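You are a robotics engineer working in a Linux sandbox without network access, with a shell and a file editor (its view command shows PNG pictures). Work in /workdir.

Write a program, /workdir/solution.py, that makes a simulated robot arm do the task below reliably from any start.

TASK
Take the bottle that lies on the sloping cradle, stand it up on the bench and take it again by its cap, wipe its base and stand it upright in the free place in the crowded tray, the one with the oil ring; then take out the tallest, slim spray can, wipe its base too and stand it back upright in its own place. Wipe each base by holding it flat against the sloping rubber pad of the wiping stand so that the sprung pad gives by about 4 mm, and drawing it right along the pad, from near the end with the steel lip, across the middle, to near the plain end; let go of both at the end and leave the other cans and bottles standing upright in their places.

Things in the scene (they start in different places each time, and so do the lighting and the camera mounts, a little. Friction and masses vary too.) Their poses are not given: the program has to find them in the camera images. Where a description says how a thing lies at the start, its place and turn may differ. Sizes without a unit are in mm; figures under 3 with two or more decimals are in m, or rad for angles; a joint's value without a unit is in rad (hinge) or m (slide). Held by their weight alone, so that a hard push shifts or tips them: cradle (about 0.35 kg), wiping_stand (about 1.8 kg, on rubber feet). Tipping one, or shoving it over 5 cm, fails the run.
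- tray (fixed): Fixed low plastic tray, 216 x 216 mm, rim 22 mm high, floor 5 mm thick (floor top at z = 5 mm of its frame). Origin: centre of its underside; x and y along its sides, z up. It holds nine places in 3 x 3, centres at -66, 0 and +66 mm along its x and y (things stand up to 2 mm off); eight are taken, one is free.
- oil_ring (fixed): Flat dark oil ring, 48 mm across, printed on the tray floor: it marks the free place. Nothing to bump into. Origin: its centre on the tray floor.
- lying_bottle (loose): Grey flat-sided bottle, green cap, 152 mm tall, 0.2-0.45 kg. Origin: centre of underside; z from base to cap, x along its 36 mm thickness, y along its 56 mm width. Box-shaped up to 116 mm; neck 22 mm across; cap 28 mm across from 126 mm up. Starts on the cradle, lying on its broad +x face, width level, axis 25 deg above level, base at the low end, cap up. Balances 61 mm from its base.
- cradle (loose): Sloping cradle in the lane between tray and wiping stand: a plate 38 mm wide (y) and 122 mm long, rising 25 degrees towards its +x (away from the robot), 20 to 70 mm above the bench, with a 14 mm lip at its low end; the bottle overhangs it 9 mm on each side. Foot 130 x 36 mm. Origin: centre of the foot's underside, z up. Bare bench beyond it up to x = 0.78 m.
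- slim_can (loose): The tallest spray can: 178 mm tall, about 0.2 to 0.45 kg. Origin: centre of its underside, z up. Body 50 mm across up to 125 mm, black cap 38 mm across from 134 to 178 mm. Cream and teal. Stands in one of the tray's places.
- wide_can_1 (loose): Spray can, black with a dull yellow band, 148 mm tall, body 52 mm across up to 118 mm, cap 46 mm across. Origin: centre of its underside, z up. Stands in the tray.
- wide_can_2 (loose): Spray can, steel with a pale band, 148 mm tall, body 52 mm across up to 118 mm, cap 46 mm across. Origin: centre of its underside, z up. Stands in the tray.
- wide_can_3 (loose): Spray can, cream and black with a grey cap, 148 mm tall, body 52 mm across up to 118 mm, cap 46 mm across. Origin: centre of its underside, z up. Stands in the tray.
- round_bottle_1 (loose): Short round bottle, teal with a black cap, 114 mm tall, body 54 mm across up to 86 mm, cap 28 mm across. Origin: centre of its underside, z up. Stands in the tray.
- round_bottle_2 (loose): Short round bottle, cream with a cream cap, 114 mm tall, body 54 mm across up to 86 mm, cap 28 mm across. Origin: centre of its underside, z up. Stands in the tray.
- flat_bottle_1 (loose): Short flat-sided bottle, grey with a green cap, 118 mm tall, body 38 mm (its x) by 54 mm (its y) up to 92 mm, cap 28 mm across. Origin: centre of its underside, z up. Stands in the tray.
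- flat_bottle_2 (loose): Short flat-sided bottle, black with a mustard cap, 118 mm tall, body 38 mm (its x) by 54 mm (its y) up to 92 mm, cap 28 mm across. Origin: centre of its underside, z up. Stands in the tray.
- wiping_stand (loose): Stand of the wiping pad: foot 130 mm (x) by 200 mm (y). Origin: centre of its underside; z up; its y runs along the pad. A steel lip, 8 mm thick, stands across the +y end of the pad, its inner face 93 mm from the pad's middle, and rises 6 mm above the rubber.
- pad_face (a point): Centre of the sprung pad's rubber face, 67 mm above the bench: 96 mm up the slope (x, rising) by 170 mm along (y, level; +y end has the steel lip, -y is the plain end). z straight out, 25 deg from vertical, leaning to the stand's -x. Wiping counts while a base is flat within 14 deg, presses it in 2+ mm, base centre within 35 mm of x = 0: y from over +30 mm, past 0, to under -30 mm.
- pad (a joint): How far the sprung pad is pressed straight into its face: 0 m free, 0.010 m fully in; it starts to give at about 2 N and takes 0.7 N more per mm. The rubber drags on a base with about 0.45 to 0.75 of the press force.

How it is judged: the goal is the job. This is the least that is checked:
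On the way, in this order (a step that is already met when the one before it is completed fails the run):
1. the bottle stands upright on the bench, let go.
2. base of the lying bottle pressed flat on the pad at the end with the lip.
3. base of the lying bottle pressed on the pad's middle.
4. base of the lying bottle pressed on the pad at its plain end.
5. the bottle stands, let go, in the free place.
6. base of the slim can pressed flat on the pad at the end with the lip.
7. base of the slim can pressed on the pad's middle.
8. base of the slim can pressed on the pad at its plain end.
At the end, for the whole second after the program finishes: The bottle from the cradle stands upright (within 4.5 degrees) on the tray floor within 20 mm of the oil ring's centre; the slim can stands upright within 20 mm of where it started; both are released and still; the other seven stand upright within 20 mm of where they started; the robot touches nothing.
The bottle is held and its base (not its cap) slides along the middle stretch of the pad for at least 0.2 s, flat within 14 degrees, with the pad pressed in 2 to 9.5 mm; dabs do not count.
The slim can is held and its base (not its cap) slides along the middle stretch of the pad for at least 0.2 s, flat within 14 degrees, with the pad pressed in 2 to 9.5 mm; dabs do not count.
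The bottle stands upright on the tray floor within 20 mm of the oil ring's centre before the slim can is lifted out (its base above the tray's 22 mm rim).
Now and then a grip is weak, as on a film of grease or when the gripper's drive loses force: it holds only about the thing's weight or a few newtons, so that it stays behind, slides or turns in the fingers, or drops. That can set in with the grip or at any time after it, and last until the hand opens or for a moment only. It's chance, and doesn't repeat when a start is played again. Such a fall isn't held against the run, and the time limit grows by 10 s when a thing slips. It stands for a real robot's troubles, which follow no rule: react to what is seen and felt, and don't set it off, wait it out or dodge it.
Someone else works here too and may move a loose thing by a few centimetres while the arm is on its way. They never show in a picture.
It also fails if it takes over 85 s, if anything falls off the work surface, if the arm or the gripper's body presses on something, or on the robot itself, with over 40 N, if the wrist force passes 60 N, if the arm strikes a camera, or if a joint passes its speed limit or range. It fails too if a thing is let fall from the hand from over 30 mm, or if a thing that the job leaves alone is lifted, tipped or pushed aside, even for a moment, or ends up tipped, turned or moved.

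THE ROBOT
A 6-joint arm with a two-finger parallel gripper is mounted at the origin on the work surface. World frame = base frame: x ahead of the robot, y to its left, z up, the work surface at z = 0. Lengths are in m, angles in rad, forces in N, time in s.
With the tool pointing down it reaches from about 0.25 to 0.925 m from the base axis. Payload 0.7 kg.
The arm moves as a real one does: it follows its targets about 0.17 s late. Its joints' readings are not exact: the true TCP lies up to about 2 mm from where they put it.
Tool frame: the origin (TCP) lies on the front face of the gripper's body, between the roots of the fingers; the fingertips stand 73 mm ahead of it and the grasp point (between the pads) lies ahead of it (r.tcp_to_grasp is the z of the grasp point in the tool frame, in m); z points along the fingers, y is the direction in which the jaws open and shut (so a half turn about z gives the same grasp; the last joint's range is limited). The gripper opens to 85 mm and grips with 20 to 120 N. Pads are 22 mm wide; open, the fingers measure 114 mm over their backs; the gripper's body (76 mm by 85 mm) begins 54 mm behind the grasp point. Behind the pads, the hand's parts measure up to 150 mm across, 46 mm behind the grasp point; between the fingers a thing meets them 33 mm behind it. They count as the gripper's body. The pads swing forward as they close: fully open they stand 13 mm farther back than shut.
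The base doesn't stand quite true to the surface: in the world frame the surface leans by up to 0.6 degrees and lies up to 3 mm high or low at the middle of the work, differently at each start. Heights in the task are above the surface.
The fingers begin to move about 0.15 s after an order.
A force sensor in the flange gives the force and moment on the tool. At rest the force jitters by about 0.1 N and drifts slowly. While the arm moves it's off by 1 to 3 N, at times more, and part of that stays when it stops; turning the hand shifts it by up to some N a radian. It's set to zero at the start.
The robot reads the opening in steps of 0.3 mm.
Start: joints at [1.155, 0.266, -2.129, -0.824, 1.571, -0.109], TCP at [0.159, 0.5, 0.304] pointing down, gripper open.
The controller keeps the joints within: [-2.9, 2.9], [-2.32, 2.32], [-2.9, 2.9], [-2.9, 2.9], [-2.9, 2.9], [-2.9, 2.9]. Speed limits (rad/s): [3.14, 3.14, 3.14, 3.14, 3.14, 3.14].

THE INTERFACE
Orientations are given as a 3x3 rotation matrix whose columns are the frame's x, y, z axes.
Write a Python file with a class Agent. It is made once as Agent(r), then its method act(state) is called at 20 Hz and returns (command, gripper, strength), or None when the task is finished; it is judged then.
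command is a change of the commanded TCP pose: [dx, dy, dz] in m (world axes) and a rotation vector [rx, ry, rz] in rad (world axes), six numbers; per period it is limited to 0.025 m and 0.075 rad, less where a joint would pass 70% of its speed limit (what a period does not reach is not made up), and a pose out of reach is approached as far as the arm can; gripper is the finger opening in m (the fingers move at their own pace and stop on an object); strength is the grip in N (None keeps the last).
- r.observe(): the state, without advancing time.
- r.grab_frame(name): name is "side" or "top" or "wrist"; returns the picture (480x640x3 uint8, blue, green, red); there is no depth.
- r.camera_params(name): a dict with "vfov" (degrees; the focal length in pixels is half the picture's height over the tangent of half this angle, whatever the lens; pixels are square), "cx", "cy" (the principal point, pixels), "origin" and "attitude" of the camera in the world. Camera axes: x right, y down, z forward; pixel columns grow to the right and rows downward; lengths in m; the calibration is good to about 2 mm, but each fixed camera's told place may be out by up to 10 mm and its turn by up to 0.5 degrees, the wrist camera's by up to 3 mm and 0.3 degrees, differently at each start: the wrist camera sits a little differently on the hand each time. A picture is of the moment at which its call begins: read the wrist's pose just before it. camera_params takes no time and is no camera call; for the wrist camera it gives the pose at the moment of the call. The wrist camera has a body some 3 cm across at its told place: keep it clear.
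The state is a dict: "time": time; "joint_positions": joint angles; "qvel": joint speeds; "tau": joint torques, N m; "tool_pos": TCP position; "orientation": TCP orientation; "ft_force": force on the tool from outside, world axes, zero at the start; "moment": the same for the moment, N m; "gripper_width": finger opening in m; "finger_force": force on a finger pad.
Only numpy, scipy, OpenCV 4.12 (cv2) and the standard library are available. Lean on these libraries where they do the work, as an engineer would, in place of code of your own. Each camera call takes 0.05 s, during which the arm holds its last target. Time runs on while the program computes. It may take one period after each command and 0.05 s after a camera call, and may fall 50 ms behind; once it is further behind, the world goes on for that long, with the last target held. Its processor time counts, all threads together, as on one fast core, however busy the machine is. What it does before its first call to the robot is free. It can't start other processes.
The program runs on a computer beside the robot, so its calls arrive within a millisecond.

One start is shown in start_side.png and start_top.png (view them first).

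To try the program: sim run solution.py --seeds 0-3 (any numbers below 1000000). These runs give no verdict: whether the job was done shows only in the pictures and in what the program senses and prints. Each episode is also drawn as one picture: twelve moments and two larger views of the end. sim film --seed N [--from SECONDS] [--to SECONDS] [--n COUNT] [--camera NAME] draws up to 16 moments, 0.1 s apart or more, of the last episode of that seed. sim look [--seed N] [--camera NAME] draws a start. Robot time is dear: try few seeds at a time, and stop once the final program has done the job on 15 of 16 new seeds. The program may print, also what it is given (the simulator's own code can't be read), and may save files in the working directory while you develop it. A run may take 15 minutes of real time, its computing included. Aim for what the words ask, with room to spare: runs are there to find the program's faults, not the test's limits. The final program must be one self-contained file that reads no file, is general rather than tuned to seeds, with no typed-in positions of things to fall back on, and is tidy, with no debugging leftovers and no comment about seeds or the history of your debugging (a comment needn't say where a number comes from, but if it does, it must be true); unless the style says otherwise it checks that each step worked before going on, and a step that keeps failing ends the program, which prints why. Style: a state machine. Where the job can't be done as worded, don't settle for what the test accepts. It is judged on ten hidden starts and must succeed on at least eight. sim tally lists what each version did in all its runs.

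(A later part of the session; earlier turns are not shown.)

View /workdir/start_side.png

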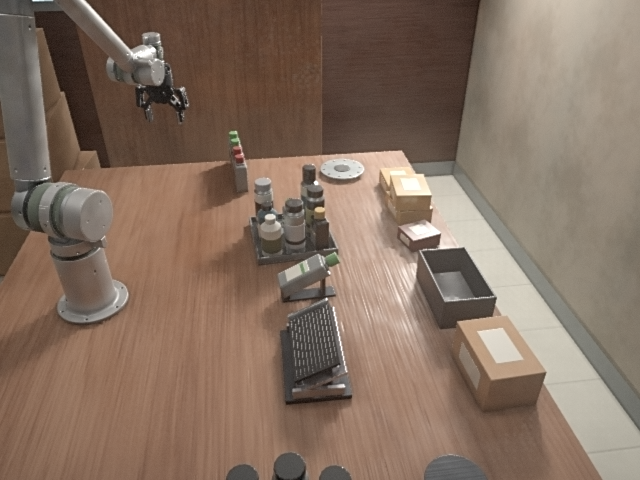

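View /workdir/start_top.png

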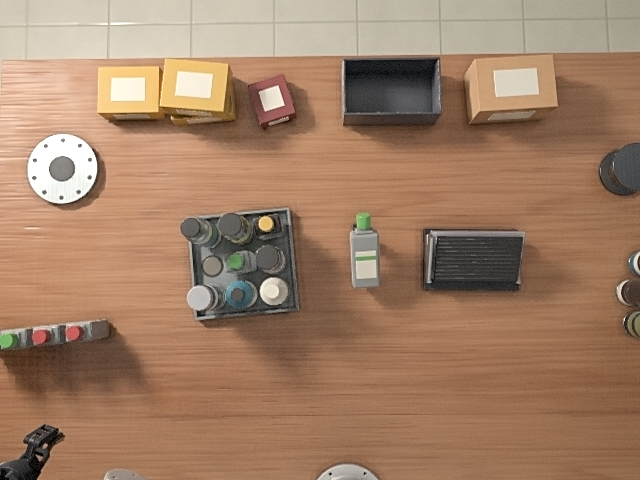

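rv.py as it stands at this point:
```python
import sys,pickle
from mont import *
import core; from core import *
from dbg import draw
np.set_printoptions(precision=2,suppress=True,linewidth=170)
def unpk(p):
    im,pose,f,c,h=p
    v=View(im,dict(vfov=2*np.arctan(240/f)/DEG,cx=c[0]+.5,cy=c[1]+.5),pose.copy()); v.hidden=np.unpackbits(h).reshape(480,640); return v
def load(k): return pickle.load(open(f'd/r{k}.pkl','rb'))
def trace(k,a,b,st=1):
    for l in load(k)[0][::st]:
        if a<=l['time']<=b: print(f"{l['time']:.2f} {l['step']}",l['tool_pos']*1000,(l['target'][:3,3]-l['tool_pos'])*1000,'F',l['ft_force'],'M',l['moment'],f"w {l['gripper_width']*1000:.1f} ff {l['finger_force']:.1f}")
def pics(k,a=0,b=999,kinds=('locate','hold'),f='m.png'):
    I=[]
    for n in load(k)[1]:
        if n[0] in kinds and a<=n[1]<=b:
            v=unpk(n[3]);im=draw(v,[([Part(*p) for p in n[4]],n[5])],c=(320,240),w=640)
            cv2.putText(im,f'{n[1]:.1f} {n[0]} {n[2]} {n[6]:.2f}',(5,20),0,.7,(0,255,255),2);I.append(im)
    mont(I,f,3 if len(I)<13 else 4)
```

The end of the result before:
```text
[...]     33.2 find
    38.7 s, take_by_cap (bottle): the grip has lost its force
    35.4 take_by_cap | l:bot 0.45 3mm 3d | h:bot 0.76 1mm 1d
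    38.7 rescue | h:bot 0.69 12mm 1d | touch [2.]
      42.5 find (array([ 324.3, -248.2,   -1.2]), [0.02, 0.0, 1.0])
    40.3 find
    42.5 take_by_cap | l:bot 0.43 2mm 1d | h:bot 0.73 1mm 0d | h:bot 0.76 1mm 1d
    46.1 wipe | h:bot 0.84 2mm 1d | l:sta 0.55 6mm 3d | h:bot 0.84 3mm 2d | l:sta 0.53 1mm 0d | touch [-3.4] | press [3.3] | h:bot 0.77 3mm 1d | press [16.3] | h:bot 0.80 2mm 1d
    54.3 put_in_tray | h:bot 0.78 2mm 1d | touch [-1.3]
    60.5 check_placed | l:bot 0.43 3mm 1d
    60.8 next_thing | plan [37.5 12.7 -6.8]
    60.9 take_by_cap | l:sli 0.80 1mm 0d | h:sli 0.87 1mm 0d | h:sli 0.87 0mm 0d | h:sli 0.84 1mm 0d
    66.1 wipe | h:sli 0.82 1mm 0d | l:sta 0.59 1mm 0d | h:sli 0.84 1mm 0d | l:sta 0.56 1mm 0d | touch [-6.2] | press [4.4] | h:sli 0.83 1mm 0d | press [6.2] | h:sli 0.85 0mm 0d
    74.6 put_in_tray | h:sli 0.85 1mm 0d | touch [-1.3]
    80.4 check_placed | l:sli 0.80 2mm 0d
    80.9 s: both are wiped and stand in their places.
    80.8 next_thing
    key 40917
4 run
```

```bash
cd /workdir; python3 -c "
from rv import *
trace(40917,5.0,7.2,2);print();trace(40917,30.7,31.8);print();trace(26782,23.2,28.6,4)
pics(40917,3,32)"
```

View /workdir/m.png

```text
5.09 take_by_body [487.04 -45.26 140.4 ] [ -0.47   1.25 -16.11] F [0.71 6.83 0.01] M [ 0.18 -0.02 -0.06] w 84.9 ff 0.0
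5.19 take_by_body [486.57 -45.22 130.57] [ 0.    1.21 -6.28] F [ 1.08  5.63 -0.08] M [ 0.17 -0.03 -0.04] w 84.9 ff 0.0
5.29 take_by_body [486.4  -45.24 126.12] [ 0.17  1.22 -1.83] F [1.08 5.66 0.64] M [ 0.15 -0.01 -0.05] w 84.9 ff 0.0
5.39 take_by_body [486.6  -45.26 125.35] [-0.02  1.24 -1.06] F [0.59 5.76 0.42] M [ 0.17 -0.02 -0.06] w 84.9 ff 0.0
5.49 take_by_body [486.77 -44.79 125.41] [-0.2   0.77 -1.12] F [1.3  5.92 0.49] M [ 0.17 -0.03 -0.05] w 84.9 ff 0.0
5.59 take_by_body [486.79 -44.34 125.34] [-0.22  0.33 -1.05] F [1.26 5.91 0.24] M [ 0.16 -0.04 -0.06] w 84.9 ff 0.0
5.69 take_by_body [486.77 -44.05 125.18] [-0.2   0.04 -0.89] F [ 1.05  5.72 -0.03] M [ 0.17 -0.03 -0.06] w 72.9 ff 0.0
5.79 take_by_body [486.74 -43.91 125.03] [-0.16 -0.11 -0.74] F [0.76 5.81 0.16] M [ 0.16 -0.03 -0.06] w 58.5 ff 0.0
5.89 take_by_body [487.09 -44.03 125.49] [-0.51  0.01 -1.2 ] F [0.78 5.89 4.93] M [ 0.18  0.32 -0.05] w 54.9 ff 107.3
6.12 take_by_body [487.15 -44.05 125.57] [0. 0. 0.] F [-23.54  10.8   28.39] M [ 1.04  3.97 -0.11] w 54.9 ff 127.9
6.22 back_off [487.15 -44.05 125.56] [-0.    0.    0.01] F [-17.     7.47  25.06] M [ 0.81  2.91 -0.08] w 54.9 ff 128.9
6.32 back_off [487.15 -44.05 125.57] [-0.01  0.   -0.01] F [10.3   1.63  3.8 ] M [-0.07 -1.2  -0.05] w 54.9 ff 133.2
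6.42 back_off [487.1  -44.04 125.52] [ 0.04 -0.    0.04] F [23.54  2.27 -9.35] M [-0.58 -3.36 -0.03] w 54.9 ff 136.1
6.52 back_off [487.13 -44.05 125.55] [ 0.02 -0.    0.02] F [-19.73   8.58  30.35] M [ 0.91  3.3  -0.08] w 54.9 ff 127.4
6.62 back_off [487.1  -44.03 125.53] [ 0.05 -0.01  0.04] F [-14.72   9.71  24.57] M [ 0.63  2.5  -0.08] w 54.9 ff 125.0
6.72 back_off [487.09 -44.04 125.52] [ 0.06 -0.01  0.05] F [-14.7    9.42  24.92] M [ 0.65  2.52 -0.07] w 54.9 ff 125.2
6.82 back_off [487.11 -44.04 125.53] [0. 0. 0.] F [-19.6    9.54  31.02] M [ 0.85  3.35 -0.06] w 54.9 ff 124.4
6.92 back_off [487.11 -44.05 125.51] [-0.    0.    0.02] F [7.76 2.06 9.72] M [-0.03 -0.85 -0.01] w 54.9 ff 126.1
7.02 back_off [487.1  -44.03 125.51] [ 0.01 -0.01  0.02] F [-16.92   8.92  29.75] M [ 0.75  2.98 -0.1 ] w 54.9 ff 122.0
7.12 back_off [487.08 -44.04 125.5 ] [ 0.03 -0.    0.03] F [-6.31  7.66 18.56] M [ 0.33  1.14 -0.08] w 54.6 ff 121.9

30.70 take_by_cap [ 329.21 -249.48  202.72] [-0.43 -0.78 -5.75] F [ 2.42  6.87 -0.23] M [ 0.18 -0.09 -0.08] w 45.9 ff 0.0
30.75 take_by_cap [ 329.09 -249.41  199.82] [-0.3  -0.86 -2.86] F [2.65 6.58 0.34] M [ 0.21 -0.06 -0.08] w 45.9 ff 0.0
30.80 take_by_cap [ 329.04 -249.45  198.31] [-0.26 -0.82 -1.34] F [2.5  6.61 0.46] M [ 0.19 -0.07 -0.06] w 45.9 ff 0.0
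30.85 take_by_cap [ 329.07 -249.59  197.77] [-0.28 -0.67 -0.8 ] F [2.3  6.79 0.1 ] M [ 0.19 -0.06 -0.08] w 45.9 ff 0.0
30.90 take_by_cap [ 329.11 -249.76  197.72] [-0.33 -0.51 -0.76] F [2.36 6.71 0.2 ] M [ 0.19 -0.07 -0.08] w 45.9 ff 0.0
30.95 take_by_cap [ 329.1  -249.88  197.82] [-0.32 -0.39 -0.85] F [2.66 6.85 0.2 ] M [ 0.19 -0.08 -0.08] w 45.9 ff 0.0
31.00 take_by_cap [ 329.09 -249.96  197.9 ] [-0.31 -0.31 -0.93] F [ 1.91  6.45 -0.01] M [ 0.18 -0.06 -0.08] w 45.9 ff 0.0
31.05 take_by_cap [ 329.06 -250.02  197.94] [-0.28 -0.25 -0.98] F [ 2.42  6.42 -0.18] M [ 0.19 -0.07 -0.08] w 45.9 ff 0.0
31.10 take_by_cap [ 329.03 -250.06  197.97] [-0.25 -0.21 -1.  ] F [ 2.47  6.56 -0.02] M [ 0.19 -0.07 -0.07] w 45.9 ff 0.0
31.15 take_by_cap [ 329.   -250.09  197.96] [-0.22 -0.18 -1.  ] F [ 2.28  6.55 -0.19] M [ 0.2  -0.08 -0.07] w 40.2 ff 0.0
31.20 take_by_cap [ 328.98 -250.1   197.97] [-0.19 -0.16 -1.01] F [ 2.35  6.44 -0.14] M [ 0.18 -0.07 -0.07] w 32.7 ff 0.0
31.25 take_by_cap [ 329.08 -250.36  198.22] [-0.3   0.1  -1.25] F [ 1.86  6.21 11.4 ] M [ 0.29  0.28 -0.08] w 26.1 ff 84.7
31.30 take_by_cap [ 329.14 -250.44  198.33] [-0.36  0.18 -1.37] F [0.47 8.39 5.93] M [ 0.48  0.39 -0.08] w 25.8 ff 97.7
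31.35 take_by_cap [ 329.14 -250.45  198.32] [-0.36  0.18 -0.52] F [0.72 7.93 6.28] M [ 0.48  0.36 -0.09] w 25.8 ff 97.7
31.45 take_by_cap [ 329.13 -250.45  198.28] [-0.34  0.18  2.02] F [1.46 6.44 0.31] M [ 0.04  0.05 -0.07] w 25.8 ff 98.0
31.50 take_by_cap [ 329.13 -250.44  198.22] [-0.34  0.17  6.24] F [ 2.18  5.56 -2.37] M [ 0.01 -0.02 -0.08] w 26.1 ff 75.3
31.55 rescue [ 328.99 -250.27  197.99] [-0.21  0.01  6.47] F [2.15 6.55 2.03] M [ 0.22 -0.03 -0.07] w 27.3 ff 21.6
31.60 rescue [ 328.39 -249.68  197.49] [ 0.4  -0.58  6.97] F [3.5  5.67 0.85] M [-0.03 -0.15 -0.05] w 27.6 ff 17.4
31.65 rescue [ 327.42 -248.72  197.91] [ 1.36 -1.55  6.56] F [ 2.27  6.42 -1.37] M [ 0.08 -0.07 -0.06] w 27.6 ff 16.8
31.70 rescue [ 326.86 -248.14  199.27] [ 1.92 -2.12  5.2 ] F [ 2.57  6.31 -1.52] M [ 0.13 -0.09 -0.08] w 27.6 ff 16.3
31.75 rescue [ 326.95 -248.22  200.87] [ 1.84 -2.04  3.59] F [ 2.77  6.52 -1.51] M [ 0.16 -0.12 -0.06] w 27.6 ff 15.7
31.80 rescue [ 327.28 -248.56  202.12] [ 1.5  -1.7   2.35] F [ 2.24  7.12 -2.11] M [ 0.25 -0.06 -0.06] w 27.6 ff 15.2

23.26 wipe [488.35 203.26 301.09] [  3.52  21.32 -19.28] F [ 0.67 -2.94 -2.08] M [-0.01  0.61 -0.05] w 25.5 ff 98.4
23.46 wipe [490.33 222.62 282.43] [  4.93  24.2  -20.04] F [ 0.74 -2.2  -2.94] M [ 0.07  0.62 -0.03] w 25.5 ff 98.5
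23.66 wipe [493.36 244.06 263.07] [ 2.04  3.69 -1.49] F [ 0.48 -1.76 -3.71] M [0.19 0.69 0.02] w 25.5 ff 98.5
24.04 wipe [495.4  247.63 262.41] [ 1.84 -0.21 -3.38] F [-0.15 -2.5  -3.06] M [ 0.1   0.66 -0.04] w 25.5 ff 98.5
24.24 wipe [497.32 248.49 259.79] [ 6.32 -2.2  -9.66] F [-0.31 -2.09 -2.63] M [ 0.07  0.65 -0.03] w 25.5 ff 98.5
24.44 wipe [501.72 248.84 250.9 ] [ 1.93 -2.55 -0.77] F [-0.08 -2.59 -3.48] M [ 0.09  0.67 -0.03] w 25.5 ff 98.5
24.64 wipe [503.39 247.34 250.47] [ 1.42 -1.26 -2.88] F [-0.05 -2.46 -3.04] M [ 0.08  0.65 -0.02] w 25.5 ff 98.5
24.84 wipe [504.74 246.48 248.4 ] [ 1.24 -0.59 -3.35] F [-0.06 -2.06 -3.78] M [ 0.09  0.66 -0.03] w 25.5 ff 98.5
25.04 wipe [505.99 246.11 245.73] [ 1.16 -0.42 -3.22] F [ 0.03 -1.34 -2.99] M [ 0.1   0.67 -0.03] w 25.5 ff 98.5
25.24 wipe [507.16 245.9  243.34] [0. 0. 0.] F [-1.21 -1.85 -1.89] M [ 0.01  0.78 -0.07] w 25.5 ff 98.8
25.44 wipe [507.72 245.87 242.35] [ 1.11 -0.25 -2.64] F [-1.67 -2.66 -1.43] M [-0.07  0.85 -0.13] w 25.5 ff 98.9
25.64 wipe [508.57 245.88 241.05] [ 0.25 -0.26 -1.34] F [-2.35 -2.78 -0.5 ] M [-0.12  0.92 -0.17] w 25.5 ff 99.0
25.84 wipe [508.86 245.82 240.45] [-0.03 -0.2  -0.74] F [-2.72 -2.84 -0.09] M [-0.14  0.92 -0.18] w 25.5 ff 99.0
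26.04 wipe [508.91 245.81 240.35] [ 0.27 -0.63 -1.54] F [-3.05 -2.98  0.3 ] M [-0.15  0.95 -0.2 ] w 25.5 ff 99.1
26.24 wipe [509.45 245.44 240.1 ] [-1.74 -8.91 -1.29] F [-6.43 -1.79  2.52] M [-0.04  1.32 -0.19] w 25.5 ff 99.5
26.44 wipe [510.5  239.69 241.2 ] [ -5.06 -16.61  -2.39] F [-3.02  2.42  2.46] M [0.88 0.71 0.38] w 25.5 ff 99.5
26.64 wipe [508.68 227.52 240.55] [ -5.52 -17.9   -1.74] F [-5.83  4.12  9.14] M [1.32 0.39 0.64] w 25.5 ff 100.4
26.84 wipe [506.55 214.04 240.54] [ -5.68 -17.87  -1.73] F [-5.55  3.89  9.57] M [1.27 0.29 0.64] w 25.5 ff 100.4
27.04 wipe [504.32 200.46 240.52] [ -5.73 -17.75  -1.71] F [-5.42  3.69  9.55] M [1.29 0.3  0.64] w 25.5 ff 100.4
27.24 wipe [502.08 186.88 240.47] [ -5.77 -17.63  -1.66] F [-5.8   4.48  9.39] M [1.3  0.29 0.64] w 25.5 ff 100.4
27.44 wipe [499.84 173.3  240.44] [ -5.81 -17.5   -1.63] F [-5.79  4.06  9.21] M [1.31 0.29 0.65] w 25.5 ff 100.4
27.64 wipe [497.58 159.72 240.38] [ -5.67 -16.42  -1.58] F [-5.7   3.79  9.63] M [1.32 0.29 0.64] w 25.5 ff 100.4
27.84 wipe [495.57 147.42 240.33] [-4.2  -7.37 -1.53] F [-6.01  3.49 10.25] M [1.33 0.28 0.64] w 25.5 ff 100.5
28.04 wipe [494.84 142.96 240.32] [-3.48 -2.91 -1.52] F [-6.09  4.13 10.11] M [1.34 0.29 0.66] w 25.5 ff 100.5
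28.29 wipe [494.56 142.51 240.56] [-8.5  -1.56  9.79] F [-1.07  1.18  3.08] M [0.8  0.16 0.36] w 25.5 ff 99.9
28.49 wipe [488.09 140.32 247.41] [-5.06  1.15  9.52] F [-0.12 -2.05 -4.02] M [ 0.1   0.74 -0.05] w 25.5 ff 98.7
```

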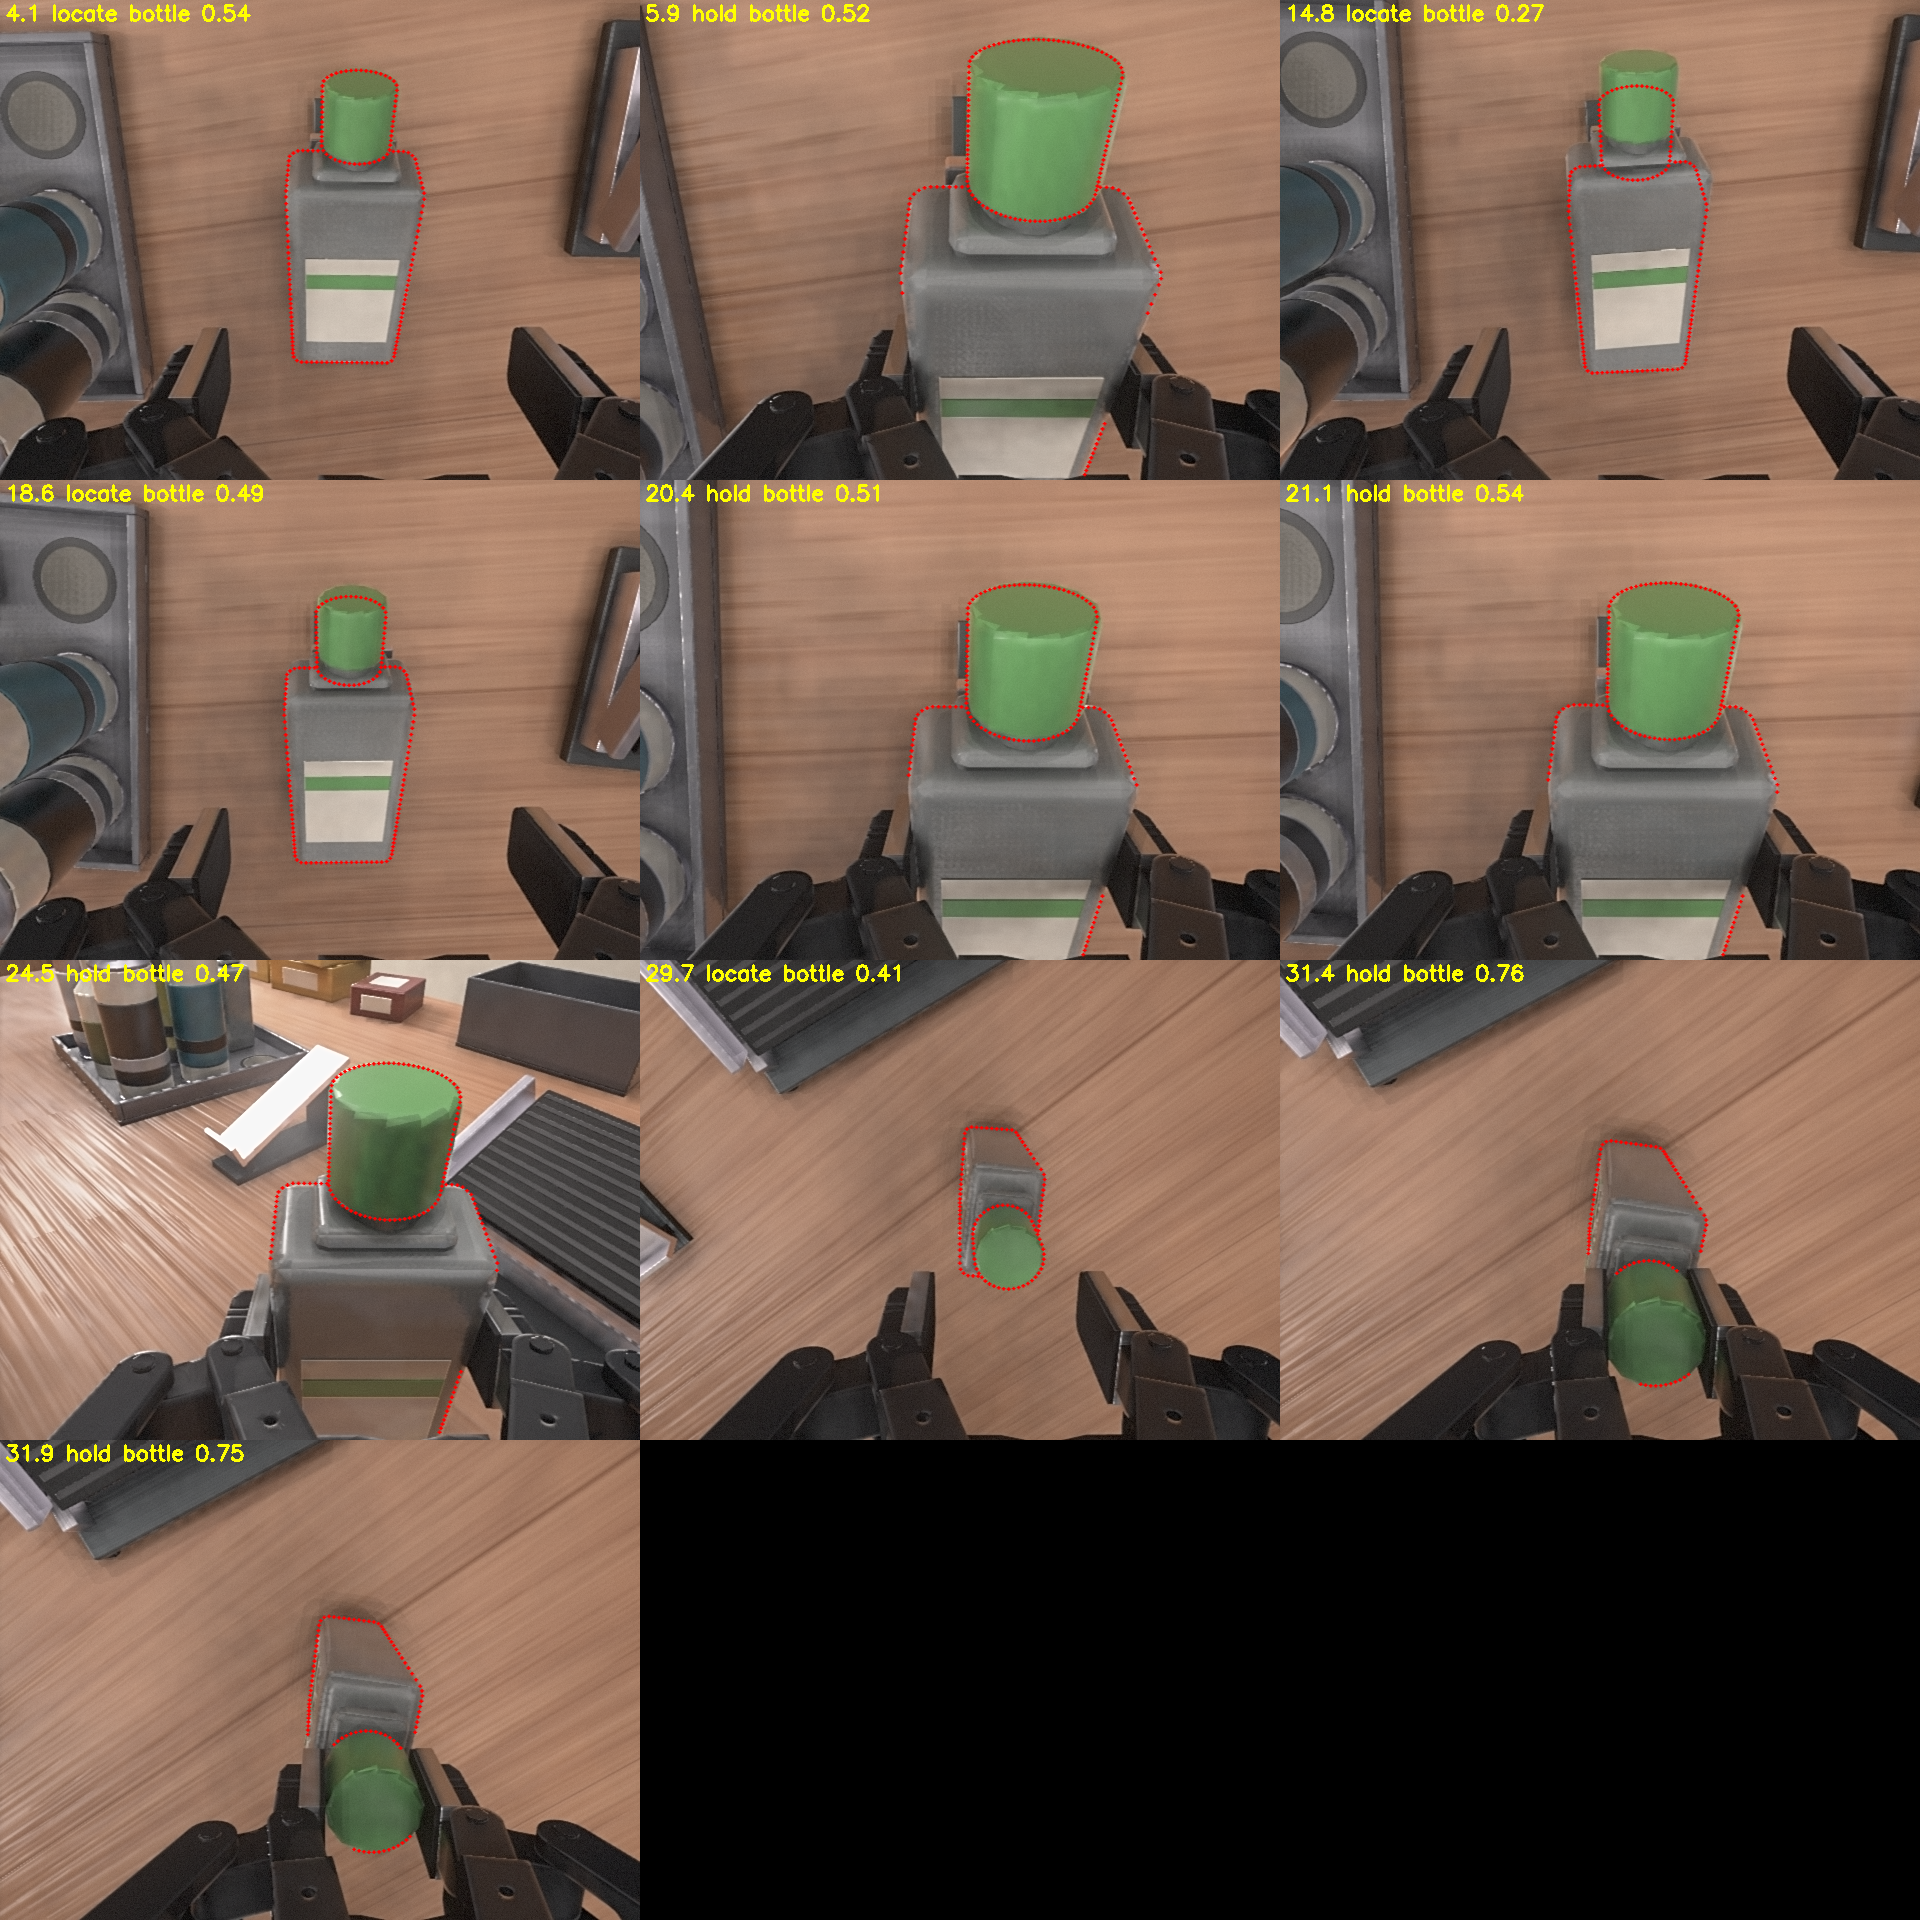

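```bash
cd /workdir; cat >> rv.py <<'E'
def wipe(k,which=0,st=2):
    L,N=load(k)
    S=[n for n in N if n[0]=='locate' and n[2]=='stand']; t=[l['time'] for l in L if l['step']=='wipe']
    seg=np.split(np.array(t),np.where(np.diff(t)>3)[0]+1)[which]
    s=[n for n in S if n[1]<=seg[-1]][-1]; h=[n for n in N if n[0]=='hold' and n[1]<=s[1]][-1][5]
    P=s[5]@PAD_FACE; F0=None
    for l in L[::st]:
        if s[1]<=l['time']<=seg[-1]:
            T=frame(l['orientation'],l['tool_pos'])@h; B=inv(P)@T; F=P[:3,:3].T@l['ft_force']
            if F0 is None:F0=F
            print(f"{l['time']:.2f}",(B[:3,3]*1000).round(1),(B[:2,2]/DEG).round(1),(F-F0).round(1),l['finger_force'].__round__())
E
python3 -c "
from rv import *
wipe(40917);print();trace(40917,38.4,40,3)
pics(40917,47,54.3,kinds=('hold',))"; sim film --seed 4 --from 50.5 --to 53.5 --n 4 --camera side
```

View /workdir/m.png

```text
49.31 [ 0.4 51.8 20.8] [0.1 0.2] [0. 0. 0.] 98
49.41 [ 0.3 51.9 20.3] [0.1 0.2] [ 0.5 -0.2  0.5] 98
49.51 [ 0.4 52.1 17.4] [0.  0.1] [ 0.9 -0.   0.1] 98
49.61 [-1.2 52.9 11.5] [ 0.1 -0. ] [ 0.7 -0.1 -0.9] 98
49.71 [-2.6 53.5  7.6] [ 0.3 -0.1] [ 0.   0.  -0.2] 98
49.81 [-2.5 53.5  6.9] [ 0.2 -0.1] [0.2 0.1 0.1] 98
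49.91 [-1.1 52.9  7.2] [ 0.1 -0.1] [-0.1  0.4 -0.1] 98
50.01 [-0.  52.5  6.9] [-0. -0.] [0.1 0.1 0.1] 98
50.11 [ 0.3 52.5  5.6] [-0.1 -0. ] [ 0.2 -0.  -0. ] 98
50.21 [ 0.4 52.5  4.1] [-0.1 -0. ] [ 0.3 -0.   0.1] 98
50.31 [ 0.5 52.5  2.7] [-0.1 -0. ] [-0.4  0.2 -0.3] 98
50.41 [ 0.6 52.6  1.3] [-0.1 -0.1] [-0.2  0.3 -0.6] 98
50.51 [ 0.6 52.5 -0.1] [-0.1 -0. ] [ 0.3  0.2 -0.5] 98
50.61 [ 0.6 52.4 -1.5] [-0.1 -0. ] [ 0.1  0.4 -0.6] 98
50.71 [ 0.8 52.3 -2.8] [-0.1 -0. ] [0.  0.4 1.2] 98
50.81 [ 0.7 52.3 -4. ] [-0.1 -0. ] [0.6 0.1 0.8] 98
50.91 [ 0.7 52.3 -3.9] [-0.1  0. ] [0.4 0.1 1.2] 98
51.01 [ 1.  52.3 -4.3] [-0.1  0. ] [0.5 0.  1.8] 98
51.11 [ 1.2 52.3 -5.4] [-0.1  0. ] [0.5 0.3 2.3] 98
51.21 [ 1.2 52.3 -5.9] [-0.1  0. ] [0.3 0.7 2.5] 98
51.31 [ 1.1 52.3 -6.1] [-0.1  0. ] [0.4 0.6 2.7] 98
51.41 [ 1.1 52.3 -6.1] [-0.1  0. ] [0.8 0.5 3. ] 98
51.51 [ 1.1 52.3 -6.2] [-0.1  0. ] [0.5 0.7 3.3] 98
51.61 [ 1.1 52.3 -6.7] [-0.1  0. ] [0.6 0.7 3.4] 98
51.71 [ 1.2 52.2 -7.2] [-0.1  0. ] [0.3 1.5 3.7] 99
51.81 [ 2.1 51.9 -7.3] [-0.2 -0.1] [-0.8  3.3  4.5] 99
51.91 [ 2.  47.2 -7.8] [-0.1 -0.2] [-0.   4.1  5.5] 99
52.01 [ 1.7 39.9 -8.1] [-0.1 -0.1] [-0.   4.2  7.3] 99
52.11 [ 1.4 32.4 -8.3] [-0.1 -0.1] [-0.2  5.   9.8] 99
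52.21 [ 1.2 25.7 -8.5] [-0.1 -0.2] [-0.5  6.1 12. ] 100
52.31 [ 1.2 19.1 -8.7] [-0.1 -0.2] [-0.9  6.3 15.6] 100
52.41 [ 1.1 12.5 -8.9] [-0.1 -0.2] [-1.6  7.5 18.3] 100
52.51 [ 1.1  5.6 -8.8] [-0.1 -0.2] [-1.9  7.4 17.8] 100
52.61 [ 1.2 -1.2 -8.8] [-0.2 -0.2] [-1.7  7.2 19. ] 100
52.71 [ 1.3 -8.1 -8.7] [-0.2 -0.2] [-1.8  7.6 20. ] 101
52.81 [  1.4 -14.9  -8.6] [-0.2 -0.2] [-2.2  8.1 21. ] 101
52.91 [  1.5 -21.8  -8.5] [-0.2 -0.2] [-2.5  8.  21.1] 101
53.01 [  1.6 -28.7  -8.4] [-0.2 -0.2] [-1.9  7.9 22.8] 101
53.11 [  1.7 -35.6  -8.3] [-0.2 -0.2] [-2.5  8.5 21.5] 101
53.21 [  1.8 -42.6  -8.1] [-0.2 -0.1] [-2.   7.2 19.9] 101
53.31 [  1.9 -48.5  -8. ] [-0.2 -0.1] [-1.2  6.9 17.3] 100
53.41 [  1.9 -52.   -7.8] [-0.2 -0. ] [-0.6  6.  15.2] 100
53.51 [  1.9 -53.2  -7.8] [-0.2 -0. ] [-0.6  5.9 15.3] 100
53.66 [  1.9 -53.4  -7.8] [-0.2 -0.1] [-0.7  6.7 15.9] 100
53.76 [  1.6 -53.4  -7.9] [-0.2 -0.1] [-0.4  6.1 15.5] 100
53.86 [  0.3 -53.4  -6.1] [ 0.1 -0.2] [1.5 2.6 2.3] 99
53.96 [  1.2 -55.4   1.4] [ 0.1 -0.1] [ 0.1  0.2 -1.3] 98
54.06 [  2.6 -56.9   9.2] [-0.1  0.2] [ 0.2  0.1 -0.3] 98
54.16 [  2.2 -56.3  12.1] [-0.2  0.2] [-0.2  0.3 -0.4] 98
54.26 [  1.4 -55.5  12.4] [-0.1  0.1] [ 0.3  0.1 -0.7] 98

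38.49 take_by_cap [ 327.11 -248.3   195.14] [-0.39  0.12  2.09] F [1.07 7.16 7.  ] M [ 0.18  0.17 -0.08] w 25.8 ff 97.9
38.64 take_by_cap [ 326.33 -247.57  194.35] [ 0.39 -0.62 13.71] F [3.96 4.35 4.56] M [-0.27 -0.17 -0.05] w 27.3 ff 28.6
38.79 rescue [ 324.55 -245.73  200.55] [ 2.17 -2.45  8.35] F [ 2.06  7.2  -2.66] M [ 0.28 -0.07 -0.06] w 27.3 ff 22.1
38.94 rescue [ 326.   -247.18  207.77] [ 0.72 -1.    1.13] F [ 2.23  6.34 -2.53] M [ 0.25 -0.08 -0.08] w 27.0 ff 23.8
39.14 rescue [ 326.4  -247.59  208.75] [ 0.32 -0.6  -0.55] F [ 2.77  7.16 -2.09] M [ 0.26 -0.08 -0.07] w 27.0 ff 26.9
39.29 rescue [ 326.53 -247.73  208.89] [ 0.19 -0.46 -2.8 ] F [ 2.42  6.89 -2.18] M [ 0.24 -0.07 -0.09] w 27.0 ff 26.9
39.44 rescue [ 327.24 -248.32  209.55] [-0.52  0.14 -5.55] F [ 2.41  7.55 -0.34] M [ 0.35 -0.04 -0.08] w 27.0 ff 26.8
39.59 rescue [ 328.03 -249.07  208.19] [-0.32  0.35  1.26] F [2.36 7.64 0.22] M [ 0.39 -0.04 -0.08] w 27.0 ff 28.5
39.74 rescue [ 326.93 -247.97  207.15] [ 0.78 -0.75  2.3 ] F [ 2.39  6.71 -0.34] M [ 0.2  -0.07 -0.08] w 33.0 ff 0.0
39.89 rescue [ 327.41 -248.45  208.66] [ 0.31 -0.27  5.99] F [ 2.44  6.98 -0.42] M [ 0.2  -0.08 -0.09] w 45.9 ff 0.0
picture: /workdir/pics/part_0_4.png
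```

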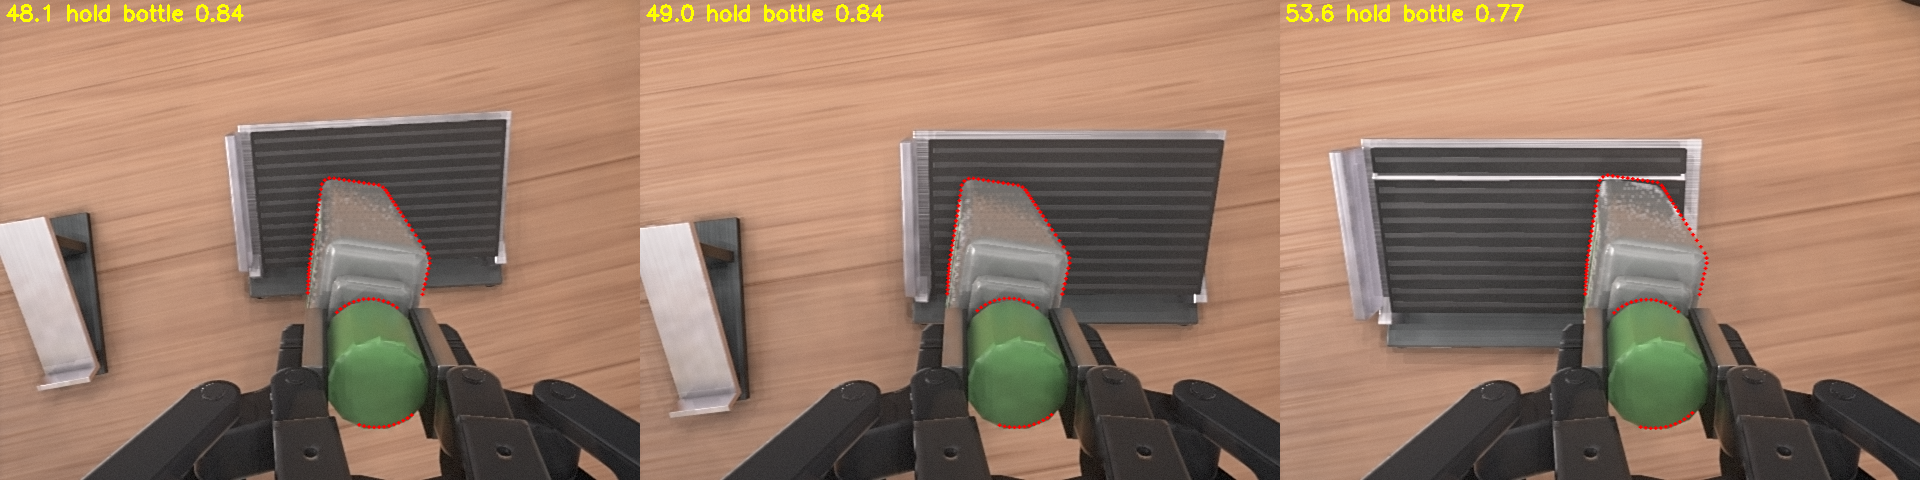

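```bash
cd /workdir; python3 -c "
from rv import *
L,N=load(40917)
I=[draw(unpk(n[3]),[],c=(370,390),w=240) for n in N if n[0]=='hold' and 31<n[1]<47];mont(I,'m.png',3)
n=[n for n in N if n[0]=='hold' and 53<n[1]<53.8][0];v=unpk(n[3]);S=[n for n in N if n[0]=='locate' and n[2]=='stand' and n[1]<53][-1][5]
v.pose=inv(S@PAD_FACE)@n[8]@v.pose;print(v.on_level((100,177),-.007)*1000,v.on_level((395,177),-.007)*1000,v.on_level((250,148),-.007)*1000)
trace(40917,31.8,32.7,3);trace(40917,45.0,46.2,3)
"
```

View /workdir/m.png

```text
[31.24 80.92 -7.  ] [ 31.58 -79.23  -7.  ] [46.96 -1.18 -7.  ]
31.80 rescue [ 327.28 -248.56  202.12] [ 1.5  -1.7   2.35] F [ 2.24  7.12 -2.11] M [ 0.25 -0.06 -0.06] w 27.6 ff 15.2
32.00 rescue [ 328.22 -249.51  204.05] [ 0.56 -0.76 -0.28] F [ 2.45  6.95 -1.03] M [ 0.3  -0.08 -0.08] w 27.6 ff 14.6
32.15 rescue [ 328.46 -249.74  204.37] [ 0.32 -0.53 -2.7 ] F [ 1.85  6.79 -1.4 ] M [ 0.31 -0.06 -0.06] w 27.6 ff 14.5
32.30 rescue [ 329.08 -250.36  205.01] [-0.3   0.09 -5.45] F [ 2.26  7.48 -0.71] M [ 0.35 -0.06 -0.07] w 27.3 ff 16.5
32.45 rescue [ 329.78 -250.98  203.44] [-0.29  0.27  1.39] F [ 1.78  8.01 -0.52] M [ 0.4  -0.   -0.08] w 27.3 ff 17.3
32.60 rescue [ 328.95 -250.16  202.76] [ 0.55 -0.55  2.07] F [2.39 6.62 0.07] M [ 0.2  -0.08 -0.08] w 33.3 ff 0.0
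45.12 take_by_cap [ 325.38 -245.78  195.16] [-0.25 -0.19 -0.97] F [ 2.41  6.92 -0.1 ] M [ 0.21 -0.07 -0.08] w 45.9 ff 0.0
45.27 take_by_cap [ 325.36 -245.77  195.18] [-0.23 -0.21 -0.99] F [2.39 6.85 0.1 ] M [ 0.2  -0.06 -0.07] w 32.7 ff 0.0
45.42 take_by_cap [ 325.56 -246.03  195.55] [-0.43  0.05 -0.52] F [1.12 8.22 5.67] M [ 0.52  0.25 -0.08] w 25.8 ff 97.7
45.62 take_by_cap [ 325.56 -246.02  195.54] [-0.43  0.05 10.33] F [0.91 8.31 7.51] M [ 0.52  0.29 -0.07] w 25.8 ff 97.7
45.77 take_by_cap [ 322.74 -243.24  197.2 ] [ 2.39 -2.74 12.  ] F [ 1.58  7.31 -4.18] M [ 0.32  0.04 -0.08] w 25.8 ff 98.3
45.92 take_by_cap [ 324.21 -244.71  206.67] [ 0.92 -1.26  2.52] F [ 2.76  6.68 -2.41] M [ 0.16 -0.09 -0.08] w 25.8 ff 98.3
46.08 wipe [ 324.7  -245.2   208.83] [ 0.43 -0.77  1.75] F [ 2.    6.78 -3.65] M [ 0.2  -0.06 -0.08] w 25.8 ff 98.3
```

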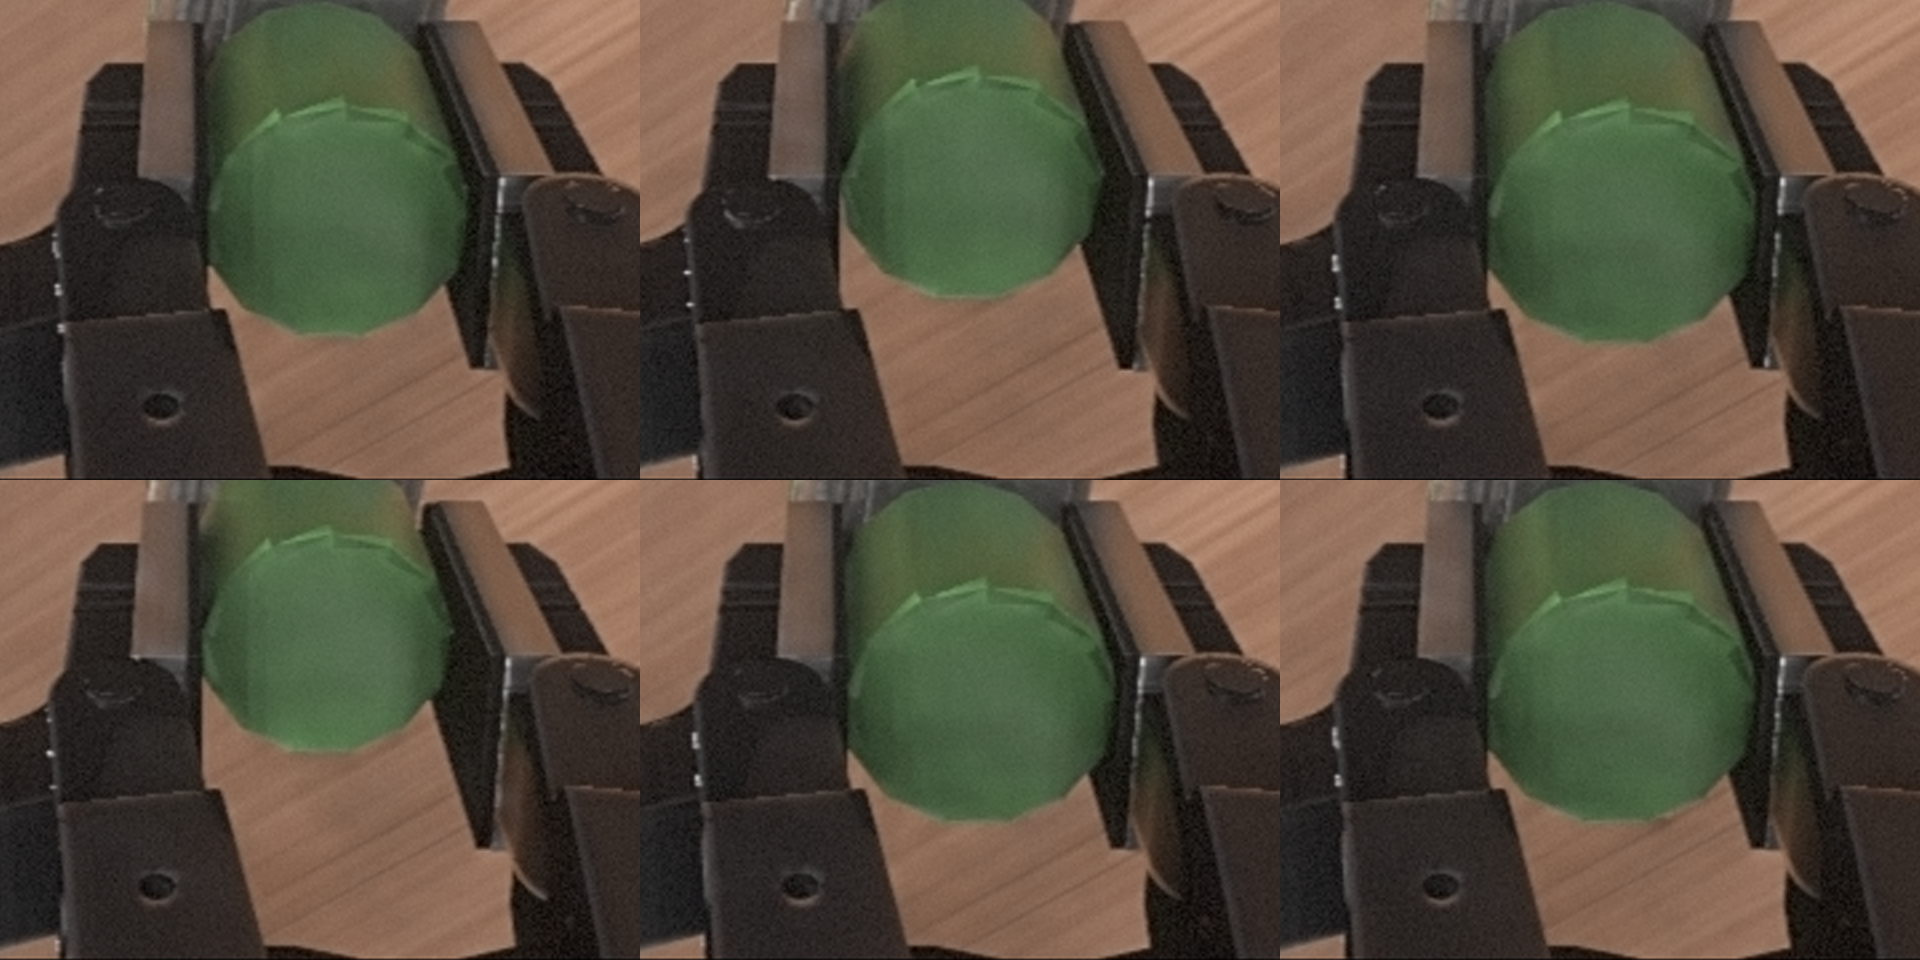

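```bash
cd /workdir; cat > t8.py <<'E'
from rv import *
I=[]
for k in (24707,26782):
  for n in load(k)[1]:
    if n[0]=='locate' and n[2]=='stand' and n[1]<30:
        I.append(draw(unpk(n[3]),[(STAND,n[5])],c=(350,210),w=440));print(n[5][:3,3]*1000)
n=[n for n in load(26782)[1] if n[0]=='locate' and 14<n[1]<19][0];I.append(draw(unpk(n[3]),[(BOTTLE.shape,n[5])],c=(350,250),w=300))
for n in load(40917)[1]:
    if n[0]=='find' and n[1]<36:
        I.append(draw(unpk(n[2][0]),[(BOTTLE.shape,n[3])],w=280))
mont(I,'m.png')
E
python3 t8.py
```

View /workdir/m.png

```text
[ 559.46 -238.61   -3.15]
[ 567.19 -239.83   -3.15]
[ 566.44 -239.97   -0.71]
[577.86 181.04  -0.28]
[580.9  180.7   -0.06]
```

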